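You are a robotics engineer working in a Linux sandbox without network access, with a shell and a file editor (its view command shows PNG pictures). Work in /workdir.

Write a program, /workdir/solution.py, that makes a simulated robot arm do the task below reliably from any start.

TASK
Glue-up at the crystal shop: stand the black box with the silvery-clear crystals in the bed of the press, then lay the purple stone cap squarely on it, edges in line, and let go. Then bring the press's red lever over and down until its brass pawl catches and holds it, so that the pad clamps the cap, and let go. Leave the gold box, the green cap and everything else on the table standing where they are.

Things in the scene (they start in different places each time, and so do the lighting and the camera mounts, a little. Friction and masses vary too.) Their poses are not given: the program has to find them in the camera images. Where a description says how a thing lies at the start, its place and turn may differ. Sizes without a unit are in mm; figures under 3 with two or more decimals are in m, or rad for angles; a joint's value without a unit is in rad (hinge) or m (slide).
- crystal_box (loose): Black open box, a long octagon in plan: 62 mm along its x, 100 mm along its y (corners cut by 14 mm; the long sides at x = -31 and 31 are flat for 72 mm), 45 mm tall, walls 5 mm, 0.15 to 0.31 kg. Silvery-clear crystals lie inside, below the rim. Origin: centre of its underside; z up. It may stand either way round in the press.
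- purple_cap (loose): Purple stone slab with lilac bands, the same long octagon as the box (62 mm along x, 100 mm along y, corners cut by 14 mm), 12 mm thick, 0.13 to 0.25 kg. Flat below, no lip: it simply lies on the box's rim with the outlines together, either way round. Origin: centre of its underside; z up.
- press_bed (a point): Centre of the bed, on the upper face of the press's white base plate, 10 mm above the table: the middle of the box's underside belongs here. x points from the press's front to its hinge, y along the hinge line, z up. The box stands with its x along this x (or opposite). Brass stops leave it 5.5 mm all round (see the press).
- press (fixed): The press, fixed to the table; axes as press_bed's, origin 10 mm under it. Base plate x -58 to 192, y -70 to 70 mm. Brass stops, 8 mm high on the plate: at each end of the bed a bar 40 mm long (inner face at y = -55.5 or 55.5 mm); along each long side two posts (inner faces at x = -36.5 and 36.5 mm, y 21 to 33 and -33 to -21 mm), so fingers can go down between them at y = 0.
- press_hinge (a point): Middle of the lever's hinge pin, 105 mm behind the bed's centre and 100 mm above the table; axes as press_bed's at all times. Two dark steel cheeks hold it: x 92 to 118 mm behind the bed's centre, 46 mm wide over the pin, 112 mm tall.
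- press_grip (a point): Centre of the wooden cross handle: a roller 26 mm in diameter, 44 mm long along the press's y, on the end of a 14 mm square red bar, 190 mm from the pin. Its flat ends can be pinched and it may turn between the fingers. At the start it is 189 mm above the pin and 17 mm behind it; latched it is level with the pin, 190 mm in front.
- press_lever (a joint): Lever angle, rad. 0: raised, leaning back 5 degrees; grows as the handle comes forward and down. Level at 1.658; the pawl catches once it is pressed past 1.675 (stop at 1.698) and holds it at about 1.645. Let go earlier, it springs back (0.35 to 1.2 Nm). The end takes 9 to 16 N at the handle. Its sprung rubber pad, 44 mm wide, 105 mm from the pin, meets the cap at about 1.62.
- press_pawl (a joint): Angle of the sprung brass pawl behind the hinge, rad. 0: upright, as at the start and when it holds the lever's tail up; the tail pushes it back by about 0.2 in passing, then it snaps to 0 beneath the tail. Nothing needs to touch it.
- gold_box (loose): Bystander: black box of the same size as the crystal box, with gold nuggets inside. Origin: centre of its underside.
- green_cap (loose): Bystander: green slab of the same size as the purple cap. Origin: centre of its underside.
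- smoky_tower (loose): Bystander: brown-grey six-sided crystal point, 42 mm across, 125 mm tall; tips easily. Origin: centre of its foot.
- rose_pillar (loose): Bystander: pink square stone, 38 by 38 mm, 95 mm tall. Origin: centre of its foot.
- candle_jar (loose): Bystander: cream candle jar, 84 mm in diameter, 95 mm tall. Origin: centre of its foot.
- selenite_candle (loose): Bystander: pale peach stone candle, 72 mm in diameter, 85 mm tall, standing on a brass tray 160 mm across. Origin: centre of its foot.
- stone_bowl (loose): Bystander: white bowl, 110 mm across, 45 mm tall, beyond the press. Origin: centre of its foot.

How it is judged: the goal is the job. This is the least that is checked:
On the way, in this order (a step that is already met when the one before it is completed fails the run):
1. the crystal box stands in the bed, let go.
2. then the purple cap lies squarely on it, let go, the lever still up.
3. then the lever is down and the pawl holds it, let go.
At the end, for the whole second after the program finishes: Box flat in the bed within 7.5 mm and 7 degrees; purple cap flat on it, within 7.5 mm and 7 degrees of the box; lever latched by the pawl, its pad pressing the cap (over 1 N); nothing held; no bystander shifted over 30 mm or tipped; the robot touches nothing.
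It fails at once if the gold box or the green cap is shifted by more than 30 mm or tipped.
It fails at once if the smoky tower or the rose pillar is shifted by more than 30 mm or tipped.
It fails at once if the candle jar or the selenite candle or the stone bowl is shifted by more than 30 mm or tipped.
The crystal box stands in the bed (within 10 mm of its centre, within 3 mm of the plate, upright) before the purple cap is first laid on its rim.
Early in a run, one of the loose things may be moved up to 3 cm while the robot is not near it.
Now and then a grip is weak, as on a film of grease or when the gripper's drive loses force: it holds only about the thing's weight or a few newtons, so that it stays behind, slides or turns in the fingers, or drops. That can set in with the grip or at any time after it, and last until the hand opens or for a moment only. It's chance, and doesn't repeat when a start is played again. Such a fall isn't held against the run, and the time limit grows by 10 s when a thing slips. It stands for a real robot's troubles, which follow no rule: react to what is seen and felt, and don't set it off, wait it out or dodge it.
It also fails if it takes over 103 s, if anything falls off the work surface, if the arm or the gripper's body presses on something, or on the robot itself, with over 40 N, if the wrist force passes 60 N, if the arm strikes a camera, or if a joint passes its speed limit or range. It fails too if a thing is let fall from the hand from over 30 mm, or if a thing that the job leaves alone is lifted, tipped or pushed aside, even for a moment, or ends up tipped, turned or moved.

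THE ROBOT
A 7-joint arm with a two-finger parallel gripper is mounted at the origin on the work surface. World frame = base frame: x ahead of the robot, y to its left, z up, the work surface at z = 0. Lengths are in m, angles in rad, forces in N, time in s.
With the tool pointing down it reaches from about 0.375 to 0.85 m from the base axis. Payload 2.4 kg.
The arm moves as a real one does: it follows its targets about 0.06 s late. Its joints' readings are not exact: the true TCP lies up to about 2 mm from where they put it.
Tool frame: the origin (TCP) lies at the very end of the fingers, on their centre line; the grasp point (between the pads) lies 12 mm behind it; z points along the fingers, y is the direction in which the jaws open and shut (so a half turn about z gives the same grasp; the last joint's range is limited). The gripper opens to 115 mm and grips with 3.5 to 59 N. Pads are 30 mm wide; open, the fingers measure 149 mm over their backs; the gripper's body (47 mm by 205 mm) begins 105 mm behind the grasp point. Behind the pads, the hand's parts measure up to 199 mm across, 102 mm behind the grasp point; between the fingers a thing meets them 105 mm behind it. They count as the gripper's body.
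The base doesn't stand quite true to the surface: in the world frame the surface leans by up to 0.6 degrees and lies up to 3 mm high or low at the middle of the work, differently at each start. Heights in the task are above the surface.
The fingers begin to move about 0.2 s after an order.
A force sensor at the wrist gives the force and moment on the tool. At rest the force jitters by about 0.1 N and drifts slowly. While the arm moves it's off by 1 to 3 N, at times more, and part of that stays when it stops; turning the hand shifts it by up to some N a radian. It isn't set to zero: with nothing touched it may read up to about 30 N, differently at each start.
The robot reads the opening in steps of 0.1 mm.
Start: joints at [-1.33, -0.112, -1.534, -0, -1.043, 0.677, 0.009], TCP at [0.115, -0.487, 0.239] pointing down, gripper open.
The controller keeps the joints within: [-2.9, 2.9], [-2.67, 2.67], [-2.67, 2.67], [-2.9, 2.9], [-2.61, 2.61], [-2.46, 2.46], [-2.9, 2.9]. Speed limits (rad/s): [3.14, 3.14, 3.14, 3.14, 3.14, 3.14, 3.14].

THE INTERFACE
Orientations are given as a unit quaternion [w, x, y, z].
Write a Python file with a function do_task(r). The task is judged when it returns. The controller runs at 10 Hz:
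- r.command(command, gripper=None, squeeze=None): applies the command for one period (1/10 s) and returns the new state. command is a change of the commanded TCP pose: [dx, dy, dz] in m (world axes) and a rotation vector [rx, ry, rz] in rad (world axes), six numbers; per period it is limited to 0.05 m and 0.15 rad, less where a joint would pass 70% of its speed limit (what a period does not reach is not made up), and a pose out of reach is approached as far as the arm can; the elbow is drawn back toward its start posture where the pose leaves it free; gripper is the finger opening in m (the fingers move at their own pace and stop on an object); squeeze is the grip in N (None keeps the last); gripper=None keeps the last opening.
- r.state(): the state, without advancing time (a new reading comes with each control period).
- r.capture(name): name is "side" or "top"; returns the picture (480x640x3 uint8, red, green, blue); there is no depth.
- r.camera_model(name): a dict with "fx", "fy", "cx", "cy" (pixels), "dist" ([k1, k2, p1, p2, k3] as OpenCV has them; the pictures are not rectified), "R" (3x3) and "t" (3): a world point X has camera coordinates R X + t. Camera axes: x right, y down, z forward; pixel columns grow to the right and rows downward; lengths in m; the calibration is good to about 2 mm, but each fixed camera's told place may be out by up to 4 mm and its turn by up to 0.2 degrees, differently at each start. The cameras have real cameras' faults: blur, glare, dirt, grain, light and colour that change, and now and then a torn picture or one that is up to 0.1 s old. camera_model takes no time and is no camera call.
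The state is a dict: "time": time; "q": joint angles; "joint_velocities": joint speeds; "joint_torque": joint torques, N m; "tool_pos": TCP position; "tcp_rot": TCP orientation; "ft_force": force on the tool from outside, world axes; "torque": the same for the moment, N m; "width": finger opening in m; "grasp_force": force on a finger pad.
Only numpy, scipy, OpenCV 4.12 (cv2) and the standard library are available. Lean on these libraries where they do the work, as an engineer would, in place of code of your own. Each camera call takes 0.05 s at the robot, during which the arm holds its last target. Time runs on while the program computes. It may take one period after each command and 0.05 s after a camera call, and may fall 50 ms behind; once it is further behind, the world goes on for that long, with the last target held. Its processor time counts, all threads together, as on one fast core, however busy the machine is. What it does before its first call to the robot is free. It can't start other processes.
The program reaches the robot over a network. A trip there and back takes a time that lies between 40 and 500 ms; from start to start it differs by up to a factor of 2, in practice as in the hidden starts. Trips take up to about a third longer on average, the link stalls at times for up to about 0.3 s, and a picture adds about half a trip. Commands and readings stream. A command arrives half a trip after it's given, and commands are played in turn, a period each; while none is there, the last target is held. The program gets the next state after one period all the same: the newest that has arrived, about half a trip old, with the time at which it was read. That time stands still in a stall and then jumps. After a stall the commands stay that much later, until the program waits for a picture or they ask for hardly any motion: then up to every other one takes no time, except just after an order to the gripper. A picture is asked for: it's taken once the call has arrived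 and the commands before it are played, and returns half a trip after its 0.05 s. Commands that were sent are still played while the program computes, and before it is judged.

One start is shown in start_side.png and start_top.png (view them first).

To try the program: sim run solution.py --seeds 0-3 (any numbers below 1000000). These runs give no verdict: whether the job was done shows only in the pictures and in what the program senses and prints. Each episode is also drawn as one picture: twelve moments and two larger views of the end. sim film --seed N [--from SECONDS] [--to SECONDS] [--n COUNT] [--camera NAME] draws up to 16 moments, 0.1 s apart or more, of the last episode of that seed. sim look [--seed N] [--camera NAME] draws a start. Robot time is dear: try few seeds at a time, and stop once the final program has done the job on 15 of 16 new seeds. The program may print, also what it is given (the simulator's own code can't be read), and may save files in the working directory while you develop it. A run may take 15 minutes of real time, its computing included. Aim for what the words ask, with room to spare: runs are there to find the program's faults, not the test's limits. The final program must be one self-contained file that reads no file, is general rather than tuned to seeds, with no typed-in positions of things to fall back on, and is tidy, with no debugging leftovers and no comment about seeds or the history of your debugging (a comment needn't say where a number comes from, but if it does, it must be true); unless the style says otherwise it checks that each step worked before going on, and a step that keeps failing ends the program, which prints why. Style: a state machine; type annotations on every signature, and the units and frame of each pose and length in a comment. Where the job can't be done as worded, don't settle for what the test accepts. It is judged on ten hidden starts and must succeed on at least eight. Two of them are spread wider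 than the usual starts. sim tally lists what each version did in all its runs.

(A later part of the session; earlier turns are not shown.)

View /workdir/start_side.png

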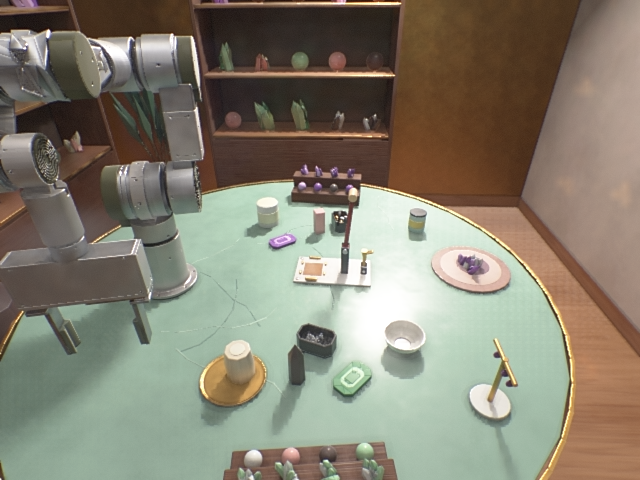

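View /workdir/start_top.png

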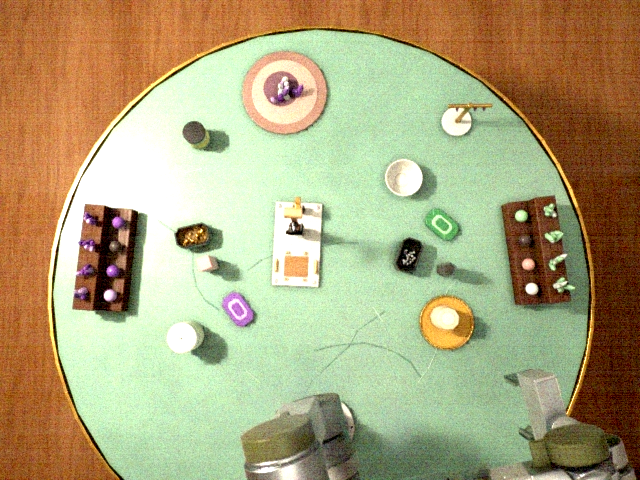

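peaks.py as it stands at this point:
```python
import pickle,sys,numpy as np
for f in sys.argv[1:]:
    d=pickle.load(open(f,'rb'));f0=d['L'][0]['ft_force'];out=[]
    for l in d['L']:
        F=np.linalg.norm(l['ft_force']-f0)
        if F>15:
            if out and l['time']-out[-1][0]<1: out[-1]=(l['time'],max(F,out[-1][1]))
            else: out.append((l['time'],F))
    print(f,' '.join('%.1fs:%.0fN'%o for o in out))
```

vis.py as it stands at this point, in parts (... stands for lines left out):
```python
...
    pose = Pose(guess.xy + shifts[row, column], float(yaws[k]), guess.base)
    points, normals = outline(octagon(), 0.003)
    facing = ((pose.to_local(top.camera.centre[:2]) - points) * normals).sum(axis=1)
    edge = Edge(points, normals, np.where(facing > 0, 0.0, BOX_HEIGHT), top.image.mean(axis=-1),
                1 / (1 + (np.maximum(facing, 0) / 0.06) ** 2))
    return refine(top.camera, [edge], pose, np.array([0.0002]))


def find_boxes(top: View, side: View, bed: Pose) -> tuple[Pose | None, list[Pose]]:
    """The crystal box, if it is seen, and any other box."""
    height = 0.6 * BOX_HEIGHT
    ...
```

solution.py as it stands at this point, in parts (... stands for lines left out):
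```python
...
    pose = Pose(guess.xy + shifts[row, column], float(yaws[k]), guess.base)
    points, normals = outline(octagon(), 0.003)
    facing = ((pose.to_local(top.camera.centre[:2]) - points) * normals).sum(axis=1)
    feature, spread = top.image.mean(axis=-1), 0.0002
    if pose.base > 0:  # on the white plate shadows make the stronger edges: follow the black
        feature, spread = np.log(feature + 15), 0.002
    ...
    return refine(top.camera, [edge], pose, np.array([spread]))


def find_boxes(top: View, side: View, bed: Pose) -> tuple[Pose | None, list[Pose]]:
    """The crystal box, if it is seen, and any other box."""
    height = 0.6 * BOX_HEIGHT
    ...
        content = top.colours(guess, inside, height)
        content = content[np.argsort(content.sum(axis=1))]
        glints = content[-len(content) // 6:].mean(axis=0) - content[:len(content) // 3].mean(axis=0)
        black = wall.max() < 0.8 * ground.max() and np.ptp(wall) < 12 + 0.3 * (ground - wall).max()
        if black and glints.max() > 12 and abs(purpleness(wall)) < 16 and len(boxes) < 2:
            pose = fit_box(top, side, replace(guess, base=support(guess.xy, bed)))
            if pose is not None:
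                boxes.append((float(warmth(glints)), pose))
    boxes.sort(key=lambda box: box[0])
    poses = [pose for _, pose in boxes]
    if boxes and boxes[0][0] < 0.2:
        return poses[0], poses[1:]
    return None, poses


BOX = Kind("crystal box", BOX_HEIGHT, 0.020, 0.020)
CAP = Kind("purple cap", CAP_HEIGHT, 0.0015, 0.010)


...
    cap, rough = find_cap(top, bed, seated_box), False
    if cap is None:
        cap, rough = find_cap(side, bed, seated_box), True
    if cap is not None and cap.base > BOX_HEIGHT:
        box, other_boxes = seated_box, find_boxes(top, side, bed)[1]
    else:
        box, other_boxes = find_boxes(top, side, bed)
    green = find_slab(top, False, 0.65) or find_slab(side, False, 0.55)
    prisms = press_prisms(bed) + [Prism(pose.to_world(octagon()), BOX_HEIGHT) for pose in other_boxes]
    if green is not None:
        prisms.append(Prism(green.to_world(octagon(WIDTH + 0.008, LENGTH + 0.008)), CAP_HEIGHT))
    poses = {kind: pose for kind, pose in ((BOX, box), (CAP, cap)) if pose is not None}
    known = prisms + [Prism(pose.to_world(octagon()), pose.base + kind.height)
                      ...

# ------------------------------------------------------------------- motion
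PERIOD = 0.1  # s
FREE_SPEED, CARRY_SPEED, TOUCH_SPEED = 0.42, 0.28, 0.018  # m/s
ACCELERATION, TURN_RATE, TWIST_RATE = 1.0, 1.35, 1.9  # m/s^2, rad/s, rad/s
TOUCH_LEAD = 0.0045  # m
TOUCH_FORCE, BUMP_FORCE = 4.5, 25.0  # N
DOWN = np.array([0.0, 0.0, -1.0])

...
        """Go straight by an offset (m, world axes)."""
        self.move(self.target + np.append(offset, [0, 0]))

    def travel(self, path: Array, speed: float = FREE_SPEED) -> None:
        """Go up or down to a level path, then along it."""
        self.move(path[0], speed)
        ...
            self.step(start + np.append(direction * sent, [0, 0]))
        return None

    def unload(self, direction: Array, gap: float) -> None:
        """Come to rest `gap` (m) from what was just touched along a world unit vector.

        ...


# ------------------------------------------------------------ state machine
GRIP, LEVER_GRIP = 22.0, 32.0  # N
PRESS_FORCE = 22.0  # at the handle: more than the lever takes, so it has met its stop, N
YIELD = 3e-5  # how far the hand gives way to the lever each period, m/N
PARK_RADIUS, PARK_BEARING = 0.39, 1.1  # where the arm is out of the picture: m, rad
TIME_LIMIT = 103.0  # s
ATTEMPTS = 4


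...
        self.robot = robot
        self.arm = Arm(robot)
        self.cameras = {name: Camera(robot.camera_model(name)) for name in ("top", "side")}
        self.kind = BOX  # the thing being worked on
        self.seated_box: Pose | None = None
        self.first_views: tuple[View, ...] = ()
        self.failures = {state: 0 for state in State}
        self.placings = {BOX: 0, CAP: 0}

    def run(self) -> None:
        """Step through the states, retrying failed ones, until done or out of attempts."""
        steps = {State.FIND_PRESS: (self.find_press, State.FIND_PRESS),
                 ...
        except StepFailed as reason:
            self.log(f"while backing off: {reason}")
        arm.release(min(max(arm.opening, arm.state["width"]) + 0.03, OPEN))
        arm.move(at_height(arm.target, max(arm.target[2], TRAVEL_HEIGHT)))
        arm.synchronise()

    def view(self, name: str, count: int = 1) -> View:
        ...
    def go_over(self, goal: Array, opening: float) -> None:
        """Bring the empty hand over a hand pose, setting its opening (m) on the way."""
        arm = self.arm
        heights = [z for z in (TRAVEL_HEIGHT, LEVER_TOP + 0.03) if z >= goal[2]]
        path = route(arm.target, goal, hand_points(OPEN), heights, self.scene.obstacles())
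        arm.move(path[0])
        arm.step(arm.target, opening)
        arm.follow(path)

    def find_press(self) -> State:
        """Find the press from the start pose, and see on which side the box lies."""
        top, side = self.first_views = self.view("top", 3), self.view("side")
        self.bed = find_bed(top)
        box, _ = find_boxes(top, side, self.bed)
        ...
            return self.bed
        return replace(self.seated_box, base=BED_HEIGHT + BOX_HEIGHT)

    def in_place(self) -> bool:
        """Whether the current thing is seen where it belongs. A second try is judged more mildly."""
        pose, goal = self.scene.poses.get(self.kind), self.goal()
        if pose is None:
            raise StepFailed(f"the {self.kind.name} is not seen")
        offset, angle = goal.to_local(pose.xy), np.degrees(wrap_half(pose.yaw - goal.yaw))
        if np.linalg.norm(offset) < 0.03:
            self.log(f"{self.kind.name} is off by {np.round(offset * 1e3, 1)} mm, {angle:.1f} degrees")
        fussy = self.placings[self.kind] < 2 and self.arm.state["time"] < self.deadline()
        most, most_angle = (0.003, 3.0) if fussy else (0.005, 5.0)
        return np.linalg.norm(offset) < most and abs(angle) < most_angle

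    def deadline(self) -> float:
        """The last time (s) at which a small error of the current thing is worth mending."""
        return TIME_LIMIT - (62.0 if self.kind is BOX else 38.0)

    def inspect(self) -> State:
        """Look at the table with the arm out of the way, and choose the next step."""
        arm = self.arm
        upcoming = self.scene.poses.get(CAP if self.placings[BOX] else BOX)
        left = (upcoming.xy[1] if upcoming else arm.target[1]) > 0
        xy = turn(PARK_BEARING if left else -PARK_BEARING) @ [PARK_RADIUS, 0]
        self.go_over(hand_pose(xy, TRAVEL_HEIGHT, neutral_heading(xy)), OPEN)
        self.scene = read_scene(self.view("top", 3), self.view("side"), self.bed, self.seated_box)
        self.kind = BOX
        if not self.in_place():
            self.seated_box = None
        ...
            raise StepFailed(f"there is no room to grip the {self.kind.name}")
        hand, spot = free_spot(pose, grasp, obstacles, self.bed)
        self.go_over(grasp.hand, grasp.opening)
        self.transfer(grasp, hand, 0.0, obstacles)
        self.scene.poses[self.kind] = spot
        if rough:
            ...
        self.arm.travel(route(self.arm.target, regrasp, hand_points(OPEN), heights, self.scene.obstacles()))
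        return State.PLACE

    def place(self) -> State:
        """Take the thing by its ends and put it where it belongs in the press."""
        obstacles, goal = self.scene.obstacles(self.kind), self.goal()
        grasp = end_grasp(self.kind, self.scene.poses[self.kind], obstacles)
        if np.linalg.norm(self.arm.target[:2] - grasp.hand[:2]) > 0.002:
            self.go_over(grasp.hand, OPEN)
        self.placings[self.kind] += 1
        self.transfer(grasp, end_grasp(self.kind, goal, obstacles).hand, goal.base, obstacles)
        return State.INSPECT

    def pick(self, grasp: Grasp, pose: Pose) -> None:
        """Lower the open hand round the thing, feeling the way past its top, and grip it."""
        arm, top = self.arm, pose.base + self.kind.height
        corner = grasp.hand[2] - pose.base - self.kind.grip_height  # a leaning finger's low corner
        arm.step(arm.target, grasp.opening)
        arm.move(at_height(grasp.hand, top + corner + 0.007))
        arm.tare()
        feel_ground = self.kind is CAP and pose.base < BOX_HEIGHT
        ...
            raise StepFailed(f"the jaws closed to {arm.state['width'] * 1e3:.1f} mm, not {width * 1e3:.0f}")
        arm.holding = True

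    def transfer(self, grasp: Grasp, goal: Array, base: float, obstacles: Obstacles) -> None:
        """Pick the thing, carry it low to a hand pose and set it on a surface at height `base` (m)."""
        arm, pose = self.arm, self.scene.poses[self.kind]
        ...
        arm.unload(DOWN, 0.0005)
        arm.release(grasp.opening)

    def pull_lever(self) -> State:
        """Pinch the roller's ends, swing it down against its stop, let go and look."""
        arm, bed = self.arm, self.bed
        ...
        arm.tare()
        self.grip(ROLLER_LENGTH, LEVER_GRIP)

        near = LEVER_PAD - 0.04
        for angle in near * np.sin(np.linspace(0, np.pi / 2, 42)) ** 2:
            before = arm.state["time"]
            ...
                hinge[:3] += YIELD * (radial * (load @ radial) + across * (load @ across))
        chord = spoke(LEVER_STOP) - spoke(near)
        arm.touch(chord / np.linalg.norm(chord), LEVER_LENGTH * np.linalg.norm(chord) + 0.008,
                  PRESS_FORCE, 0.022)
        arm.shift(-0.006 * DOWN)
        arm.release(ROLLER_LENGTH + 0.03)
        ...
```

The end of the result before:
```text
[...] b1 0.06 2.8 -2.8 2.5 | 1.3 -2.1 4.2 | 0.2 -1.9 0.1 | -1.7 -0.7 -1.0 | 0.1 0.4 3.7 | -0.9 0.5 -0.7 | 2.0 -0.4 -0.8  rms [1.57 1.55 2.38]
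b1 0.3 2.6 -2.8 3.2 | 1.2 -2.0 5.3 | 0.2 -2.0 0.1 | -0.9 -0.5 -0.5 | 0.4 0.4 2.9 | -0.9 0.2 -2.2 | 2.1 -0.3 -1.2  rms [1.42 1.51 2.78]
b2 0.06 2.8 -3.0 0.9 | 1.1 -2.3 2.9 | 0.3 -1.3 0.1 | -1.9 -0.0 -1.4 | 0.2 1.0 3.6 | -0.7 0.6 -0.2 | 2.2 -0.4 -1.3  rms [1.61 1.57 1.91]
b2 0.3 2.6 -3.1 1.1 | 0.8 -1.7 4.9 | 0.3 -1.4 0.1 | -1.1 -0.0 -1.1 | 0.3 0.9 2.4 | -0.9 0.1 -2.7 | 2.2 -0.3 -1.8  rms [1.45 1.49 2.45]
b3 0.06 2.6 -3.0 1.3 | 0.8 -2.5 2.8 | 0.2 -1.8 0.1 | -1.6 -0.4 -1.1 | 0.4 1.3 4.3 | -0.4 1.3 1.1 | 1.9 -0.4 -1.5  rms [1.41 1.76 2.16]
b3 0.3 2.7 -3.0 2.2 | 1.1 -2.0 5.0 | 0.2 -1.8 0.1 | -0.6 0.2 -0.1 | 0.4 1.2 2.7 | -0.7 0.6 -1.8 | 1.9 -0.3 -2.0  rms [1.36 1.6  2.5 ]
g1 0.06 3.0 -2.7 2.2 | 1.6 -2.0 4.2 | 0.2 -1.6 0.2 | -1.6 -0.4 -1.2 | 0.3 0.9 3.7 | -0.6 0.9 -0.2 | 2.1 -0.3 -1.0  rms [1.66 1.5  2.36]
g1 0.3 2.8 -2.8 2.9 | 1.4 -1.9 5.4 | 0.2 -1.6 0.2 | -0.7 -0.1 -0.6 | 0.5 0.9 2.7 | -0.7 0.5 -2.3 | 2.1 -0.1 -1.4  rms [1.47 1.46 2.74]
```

View /workdir/pics/part_0_3.png

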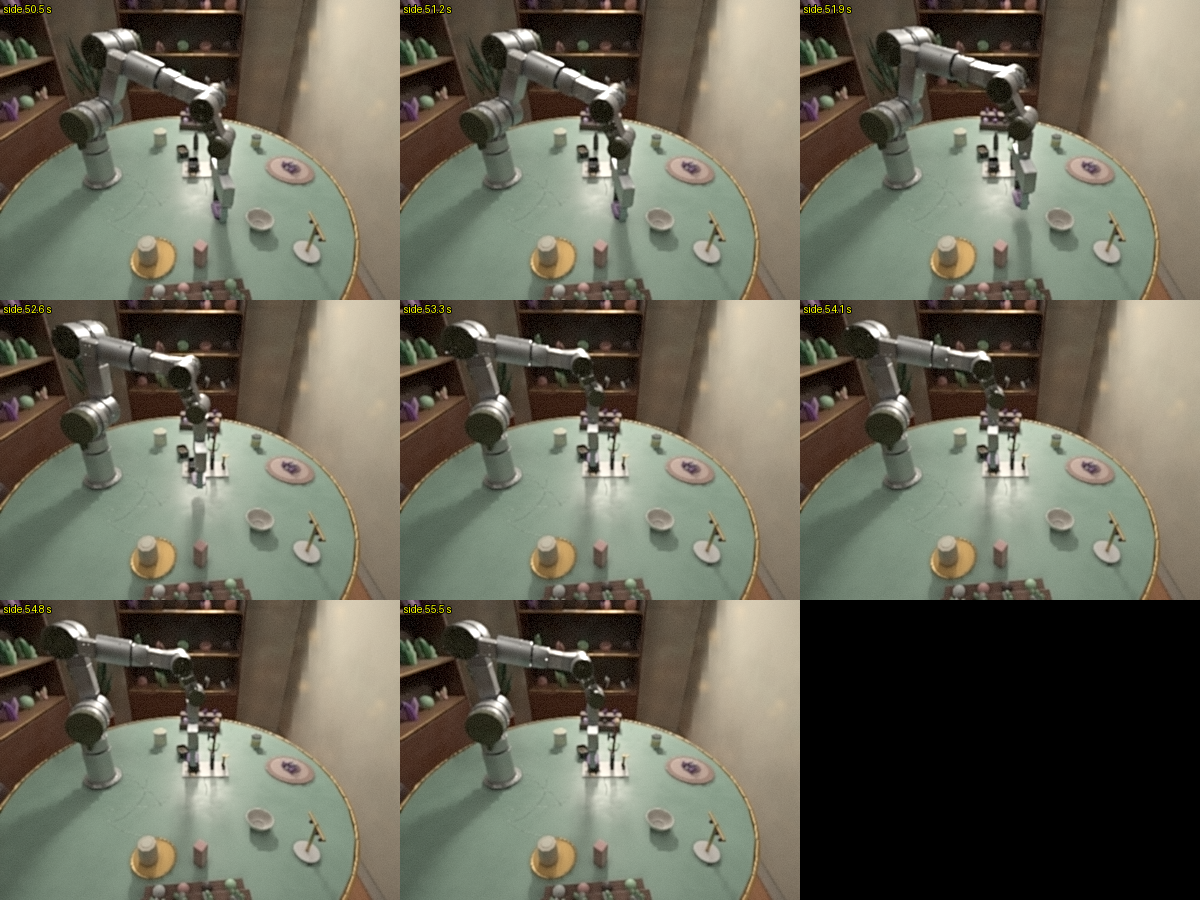

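```bash
cd /workdir; python - <<'E'
s=open('solution.py').read()
def rep(a,b):
    global s
    assert s.count(a)==1,(s.count(a),a)
    s=s.replace(a,b)
def between(a,b,t):
    global s
    i=s.index(a);j=s.index(b,i);s=s[:i]+t+s[j:]
between("    feature, spread = top.image.mean","def find_boxes",'''    edge = Edge(points, normals, np.where(facing > 0, 0.0, BOX_HEIGHT), top.image.mean(axis=-1),
                1 / (1 + (np.maximum(facing, 0) / 0.06) ** 2))
    return refine(top.camera, [edge], pose, np.array([0.0002]))


''')
rep("        black = wall.max() < 0.8 * ground.max() and np.ptp(wall) < 12 + 0.3 * (ground - wall).max()\n",
"        grey = np.ptp(wall) < 12 + 0.3 * (ground - wall).max()\n        black = wall.max() < (0.8 if grey else 0.55) * ground.max()\n")
rep("boxes[0][0] < 0.2:","boxes[0][0] < (0.2 if len(boxes) > 1 else 0.12):")
between("    if cap is not None and cap.base > BOX_HEIGHT:","    green = find_slab",'''    box, other_boxes = find_boxes(top, side, bed)
    if seated_box and cap and np.linalg.norm(cap.xy - seated_box.xy) < LENGTH:
        box = seated_box
        other_boxes = [pose for pose in other_boxes if np.linalg.norm(pose.xy - box.xy) > WIDTH]
''')
rep("CAP_HEIGHT, 0.0015, 0.010)","CAP_HEIGHT, 0.001, 0.012)")
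between("    def travel(","    def unload(",'''    def rise(self, z: float, speed: float = FREE_SPEED) -> None:
        """Go straight to height z (m). From low down, start gently, or the hand swings aside."""
        if self.target[2] < min(z - 0.01, 0.1):
            self.move(at_height(self.target, self.target[2] + 0.005), TOUCH_SPEED)
        self.move(at_height(self.target, z), speed)

    def touch(self, direction: Array, distance: float, force: float = TOUCH_FORCE,
              speed: float = TOUCH_SPEED, lead: float = TOUCH_LEAD) -> Array | None:
        """Creep along a world unit vector, at most `distance` (m), until resisted by `force` (N).

        Returns the TCP's position at the contact, or None. The target advances at `speed`
        (m/s) only on fresh readings and stays within `lead` (m) of them, bounding the force.
        """
        start, sent, last_time = self.target, 0.0, -1.0
        for _ in range(int(2 * (distance + lead) / (speed * PERIOD)) + 10):
            gone = (self.position - start[:3]) @ direction
            if (self.zero - self.force) @ direction > force:
                contact = self.position
                self.step(start + np.append(direction * gone, [0, 0]))
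                return contact
            if gone > distance:
                break
            if self.state["time"] > last_time:
                sent = max(sent, min(sent + speed * PERIOD, gone + lead))
            last_time = self.state["time"]
            self.step(start + np.append(direction * sent, [0, 0]))
        return None

''')
rep("4.5, 25.0  # N","4.0, 25.0  # N")
rep("        arm.move(at_height(arm.target, max(arm.target[2], TRAVEL_HEIGHT)))\n","        arm.rise(max(arm.target[2], TRAVEL_HEIGHT))\n")
between("        heights = [z for z in (TRAVEL_HEIGHT, LEVER_TOP","    def find_press",'''        heights = [z for z in (TRAVEL_HEIGHT, LEVER_TOP + 0.03) if z >= goal[2]]
        if np.linalg.norm(goal[:2] - arm.target[:2]) < 0.02 and goal[2] < BOX_HEIGHT:
            heights.insert(0, goal[2] + BOX_HEIGHT)  # only a turn over the same thing
        path = route(arm.target, goal, hand_points(OPEN), heights, self.scene.obstacles())
        arm.rise(path[0, 2])
        arm.step(arm.target, opening)
        arm.follow(path)

''')
rep("        self.placings = {BOX: 0, CAP: 0}\n","        self.placings = {BOX: 0, CAP: 0}\n        self.box_laid = False  # the hand set the box down in the bed, rather than dropping it\n")
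between("    def in_place(","    def inspect(",'''    def in_place(self) -> bool:
        """Whether the current thing is where it belongs; small errors are mended if there is time."""
        pose, goal = self.scene.poses.get(self.kind), self.goal()
        if pose is None:
            raise StepFailed(f"the {self.kind.name} is not seen")
        offset, angle = goal.to_local(pose.xy), np.degrees(wrap_half(pose.yaw - goal.yaw))
        if np.linalg.norm(offset) < 0.03 and pose is not self.seated_box:
            self.log(f"{self.kind.name} is off by {np.round(offset * 1e3, 1)} mm, {angle:.1f} degrees")
        fussy = self.placings[self.kind] < 2 and self.arm.state["time"] < MEND_UNTIL[self.kind]
        most, most_angle = (0.003, 3.0) if fussy else (0.005, 5.0)
        return pose is self.seated_box or (np.linalg.norm(offset) < most and abs(angle) < most_angle)

    def square_box(self) -> None:
        """The jaws centre and square a box along its length better than a picture full of
        shadows shows it, so if the two roughly agree, only its x is taken from the picture."""
        box = self.scene.poses.get(BOX)
        if self.box_laid and box is not None and box is not self.seated_box:
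            x, y = self.bed.to_local(box.xy)
            if abs(y) < 0.008 and abs(wrap_half(box.yaw - self.bed.yaw)) < np.radians(7):
                self.scene.poses[BOX] = replace(self.bed, xy=self.bed.to_world([x, 0]))

''')
rep("        self.kind = BOX\n        if not self.in_place():","        self.square_box()\n        self.kind = BOX\n        if not self.in_place():")
rep("TIME_LIMIT = 103.0  # s\n","MEND_UNTIL = {BOX: 38.0, CAP: 66.0}  # later than this (s), mending a small error would overrun\n")
between("        self.transfer(grasp, hand, 0.0, obstacles)","    def place(",'''        surprise = self.transfer(grasp, hand, 0.0, obstacles)
        self.scene.poses[self.kind] = spot
        return State.INSPECT if rough or pose.base > 0 or abs(surprise) > 0.008 else State.PLACE

''')
between("        if np.linalg.norm(self.arm.target[:2] - grasp.hand[:2]) > 0.002:","    def pick(",'''        self.go_over(grasp.hand, OPEN)
        self.placings[self.kind] += 1
        self.transfer(grasp, end_grasp(self.kind, goal, obstacles).hand, goal.base, obstacles)
        self.box_laid = self.box_laid or self.kind is BOX
        return State.INSPECT

''')
rep("        arm.step(arm.target, grasp.opening)\n","")
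between("    def transfer(","    def pull_lever(",'''    def transfer(self, grasp: Grasp, goal: Array, base: float, obstacles: Obstacles) -> float:
        """Pick the thing, carry it low to a hand pose and let it go on a surface at height
        `base` (m). Returns how much higher than expected (m) it met the surface."""
        arm, pose = self.arm, self.scene.poses[self.kind]
        hang = grasp.hand[2] - pose.base
        points = np.vstack([hand_points(grasp.width), thing_points(pose, grasp.hand)])
        heights = [hang + z for z in CARRY_HEIGHTS if z > max(pose.base, base) + 0.01]
        path = route(grasp.hand, goal, points, heights, obstacles)
        self.box_laid = self.box_laid and self.kind is not BOX
        self.pick(grasp, pose)
        arm.rise(path[0, 2], CARRY_SPEED)
        arm.follow(path, CARRY_SPEED)
        arm.move(at_height(goal, base + hang + self.kind.sag), CARRY_SPEED)
        arm.tare()
        contact = arm.touch(DOWN, self.kind.sag + 0.008)  # None if it slid up in a weak grip
        surprise = arm.position[2] - hang - base
        if contact is not None and surprise > 0.004:  # it may have tipped in the grip: press it flat
            arm.touch(DOWN, surprise, SEATING_FORCE, SLOW_SPEED, 2 * TOUCH_LEAD)
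        if contact is not None:
            arm.unload(DOWN, 0.0005)
        self.log(f"{self.kind.name} touched down {surprise * 1e3:.1f} mm above the expected height")
        arm.release(grasp.opening)
        return float(surprise)

''')
rep("GRIP, LEVER_GRIP = 22.0, 32.0  # N","GRIP, LEVER_GRIP = 28.0, 32.0  # N\nSEATING_FORCE = 14.0  # N\nCARRY_HEIGHTS = (0.033, 0.071, 0.115, 0.145)  # of a thing's underside; low, in case it drops, m")
rep("FREE_SPEED, CARRY_SPEED, TOUCH_SPEED = 0.42, 0.28, 0.018","FREE_SPEED, CARRY_SPEED, TOUCH_SPEED, SLOW_SPEED = 0.42, 0.28, 0.017, 0.008")
rep("PRESS_FORCE = 22.0","PRESS_FORCE = 20.0")
rep("near = LEVER_PAD - 0.04","near = LEVER_LEVEL - 0.01")
rep("PRESS_FORCE, 0.022)","PRESS_FORCE, SLOW_SPEED, 0.025)")
open('solution.py','w').write(s)
E
cat solution.py wrap.txt > dev.py; mkdir -p old; mv logs/* old/; sim run dev.py --seeds 6-13 | grep -vE "FIND_PRESS|FEEL_BED$|INSPECT$|drawn"; python peaks.py logs/*; python inbed.py logs/* >/dev/null
```

View /workdir/pics/z.png

```text
seed 6: ran (78.78 s, 1.93 s of it while the program computed)
  peaks (forces smoothed over 0.04 s; joint_speed as a share of its limit): {'wrist_N': 29.58, 'joint_speed': 0.55}
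  printed:
     12.2 s  bed felt [-0.4  3. ] mm from where it was seen, table at 1.7 mm
     15.2 s  crystal box: 17 mm of room for a grip by its ends
     15.2 s  PLACE
     29.4 s  crystal box touched down -1.1 mm above the expected height
     32.9 s  crystal box is off by [-2.6 -0. ] mm, 0.0 degrees
     32.9 s  purple cap: 4 mm of room for a grip by its ends
     32.9 s  CHANGE_GRIP
     46.0 s  purple cap touched down -0.8 mm above the expected height
     46.6 s  PLACE
     59.8 s  purple cap touched down 0.4 mm above the expected height
     63.1 s  purple cap is off by [-1.3  0.7] mm, -0.6 degrees
     63.1 s  PULL_LEVER
     76.7 s  lever seen at 1.65 rad
     76.7 s  done: the cap is clamped on the box
    /workdir/logs/220258_21263.pkl
seed 7: ran (76.78 s, 2.44 s of it while the program computed)
  peaks (forces smoothed over 0.04 s; joint_speed as a share of its limit): {'wrist_N': 28.02, 'joint_speed': 0.43}
  printed:
     13.6 s  bed felt [-1.   2.2] mm from where it was seen, table at 0.1 mm
     16.7 s  crystal box: 3 mm of room for a grip by its ends
     16.7 s  CHANGE_GRIP
     28.6 s  crystal box touched down -1.9 mm above the expected height
     29.1 s  PLACE
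     40.1 s  crystal box touched down -1.4 mm above the expected height
     43.4 s  crystal box is off by [-0.  0.] mm, 0.0 degrees
     43.4 s  purple cap: 15 mm of room for a grip by its ends
     43.4 s  PLACE
     56.8 s  purple cap touched down 0.4 mm above the expected height
     60.2 s  purple cap is off by [-0.6  0.2] mm, -0.2 degrees
     60.2 s  PULL_LEVER
     74.6 s  lever seen at 1.70 rad
     74.6 s  done: the cap is clamped on the box
    /workdir/logs/220259_21264.pkl
seed 8: ran (64.8 s, 1.91 s of it while the program computed)
  peaks (forces smoothed over 0.04 s; joint_speed as a share of its limit): {'wrist_N': 27.59, 'joint_speed': 0.33}
  printed:
     13.4 s  bed felt [-1.3  2. ] mm from where it was seen, table at -1.5 mm
     16.5 s  crystal box: 9 mm of room for a grip by its ends
     16.5 s  PLACE
     28.6 s  crystal box touched down -1.3 mm above the expected height
     32.2 s  crystal box is off by [ 2.4 -0. ] mm, 0.0 degrees
     32.2 s  purple cap: 27 mm of room for a grip by its ends
     32.2 s  PLACE
     45.4 s  purple cap touched down 0.3 mm above the expected height
     48.9 s  purple cap is off by [-1.6  0.3] mm, -0.3 degrees
     48.9 s  PULL_LEVER
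     62.9 s  lever seen at 1.65 rad
     62.9 s  done: the cap is clamped on the box
    /workdir/logs/220234_21266.pkl
seed 9: ran (102.94 s, 2.99 s of it while the program computed)
  peaks (forces smoothed over 0.04 s; joint_speed as a share of its limit): {'wrist_N': 53.54, 'joint_speed': 0.54}
  printed:
     13.0 s  bed felt [-6.2 -0.4] mm from where it was seen, table at -1.1 mm
     16.3 s  crystal box: 8 mm of room for a grip by its ends
     16.3 s  PLACE
     29.0 s  crystal box touched down 1.8 mm above the expected height
     32.1 s  crystal box: 33 mm of room for a grip by its ends
     32.1 s  PLACE
     42.2 s  PLACE failed: the hand bumped into something
     47.1 s  crystal box is off by [ 2.2 -4.9] mm, 0.7 degrees
     47.1 s  crystal box: 12 mm of room for a grip by its ends
     47.1 s  PLACE
     58.0 s  crystal box touched down -2.3 mm above the expected height
     61.1 s  crystal box is off by [0. 0.] mm, 0.0 degrees
     61.1 s  purple cap: 36 mm of room for a grip by its ends
     61.1 s  PLACE
     67.5 s  PLACE failed: the jaws closed to 115.0 mm, not 100
     71.3 s  crystal box is off by [ 0.2 -0. ] mm, 0.0 degrees
     71.3 s  purple cap: 15 mm of room for a grip by its ends
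     71.3 s  PLACE
     83.8 s  purple cap touched down 1.0 mm above the expected height
     86.9 s  purple cap is off by [-2.7 -3. ] mm, 1.0 degrees
     86.9 s  PULL_LEVER
    100.8 s  lever seen at 1.65 rad
    100.8 s  done: the cap is clamped on the box
    /workdir/logs/220324_21267.pkl
seed 10: ran (65.29 s, 1.69 s of it while the program computed)
  peaks (forces smoothed over 0.04 s; joint_speed as a share of its limit): {'wrist_N': 28.19, 'joint_speed': 0.45}
  printed:
     13.8 s  bed felt [-1.5 -0.2] mm from where it was seen, table at 0.5 mm
     16.8 s  crystal box: 67 mm of room for a grip by its ends
     16.8 s  PLACE
     29.0 s  crystal box touched down -0.1 mm above the expected height
     32.6 s  crystal box is off by [1.6 0. ] mm, 0.0 degrees
     32.6 s  purple cap: 50 mm of room for a grip by its ends
     32.6 s  PLACE
     45.8 s  purple cap touched down 0.4 mm above the expected height
     49.3 s  purple cap is off by [ 1.6 -0.6] mm, -0.0 degrees
     49.3 s  PULL_LEVER
     63.2 s  lever seen at 1.65 rad
     63.2 s  done: the cap is clamped on the box
    /workdir/logs/220394_25051.pkl
seed 11: ran (81.72 s, 1.88 s of it while the program computed)
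  peaks (forces smoothed over 0.04 s; joint_speed as a share of its limit): {'wrist_N': 30.36, 'joint_speed': 0.33}
  printed:
     13.5 s  bed felt [4.3 1.3] mm from where it was seen, table at -3.7 mm
     16.6 s  crystal box: 28 mm of room for a grip by its ends
     16.6 s  PLACE
     30.0 s  crystal box touched down -0.6 mm above the expected height
     33.6 s  crystal box is off by [-1.1  0. ] mm, 0.0 degrees
     33.6 s  purple cap: 17 mm of room for a grip by its ends
     33.6 s  PLACE
     46.7 s  purple cap touched down 1.0 mm above the expected height
     50.2 s  purple cap is off by [-0.7 -3.7] mm, 0.7 degrees
     50.2 s  purple cap: 30 mm of room for a grip by its ends
     50.2 s  PLACE
     61.2 s  purple cap touched down -0.4 mm above the expected height
     64.7 s  purple cap is off by [ 0.4 -3.7] mm, 2.9 degrees
     64.7 s  PULL_LEVER
     79.5 s  lever seen at 1.70 rad
     79.5 s  done: the cap is clamped on the box
    /workdir/logs/220472_25774.pkl
seed 12: ran (67.2 s, 2.01 s of it while the program computed)
  peaks (forces smoothed over 0.04 s; joint_speed as a share of its limit): {'wrist_N': 31.14, 'joint_speed': 0.38}
  printed:
     13.6 s  bed felt [-1.9 -2.9] mm from where it was seen, table at -0.5 mm
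     16.8 s  crystal box: 58 mm of room for a grip by its ends
     16.8 s  PLACE
     30.6 s  crystal box touched down -3.4 mm above the expected height
     33.8 s  crystal box is off by [-0. -0.] mm, 0.0 degrees
     33.8 s  purple cap: 63 mm of room for a grip by its ends
     33.8 s  PLACE
     47.4 s  purple cap touched down 1.0 mm above the expected height
     50.5 s  purple cap is off by [-0.5  0.1] mm, 0.1 degrees
     50.5 s  PULL_LEVER
     65.1 s  lever seen at 1.65 rad
     65.1 s  done: the cap is clamped on the box
    /workdir/logs/220418_25777.pkl
seed 13: ran (82.52 s, 2.17 s of it while the program computed)
  peaks (forces smoothed over 0.04 s; joint_speed as a share of its limit): {'wrist_N': 29.21, 'joint_speed': 0.54}
  printed:
     14.3 s  bed felt [-3.9 -1.6] mm from where it was seen, table at -0.7 mm
     17.1 s  crystal box: 49 mm of room for a grip by its ends
     17.1 s  PLACE
     30.8 s  crystal box touched down -2.4 mm above the expected height
     34.6 s  crystal box is off by [-1.6 -0. ] mm, 0.0 degrees
     34.6 s  purple cap: -8 mm of room for a grip by its ends
     34.6 s  CHANGE_GRIP
     49.0 s  purple cap touched down -0.0 mm above the expected height
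     49.6 s  PLACE
     61.9 s  purple cap touched down -0.1 mm above the expected height
     65.6 s  purple cap is off by [-0.7  0.2] mm, -0.4 degrees
     65.6 s  PULL_LEVER
     80.2 s  lever seen at 1.65 rad
     80.2 s  done: the cap is clamped on the box
    /workdir/logs/220526_27493.pkl
8 run
logs/220234_21266.pkl 8.1s:22N 61.4s:28N
logs/220258_21263.pkl 7.4s:20N 28.4s:19N 39.1s:18N 45.0s:19N 52.5s:24N 58.8s:17N 75.2s:29N
logs/220259_21264.pkl 8.0s:18N 27.8s:25N 39.1s:22N 49.9s:22N 56.0s:21N 73.1s:28N
logs/220324_21267.pkl 7.7s:22N 28.2s:21N 43.4s:56N 57.0s:17N 60.9s:15N 66.3s:21N 68.9s:26N 76.8s:22N 99.3s:26N
logs/220394_25051.pkl 8.1s:27N 28.0s:21N 38.7s:18N 44.8s:16N 61.7s:27N
logs/220418_25777.pkl 8.1s:18N 40.1s:17N 63.6s:32N
logs/220472_25774.pkl 8.5s:21N 29.0s:19N 39.6s:25N 78.0s:32N
logs/220526_27493.pkl 8.2s:27N 40.9s:28N 48.0s:27N 55.0s:30N 78.7s:29N
```

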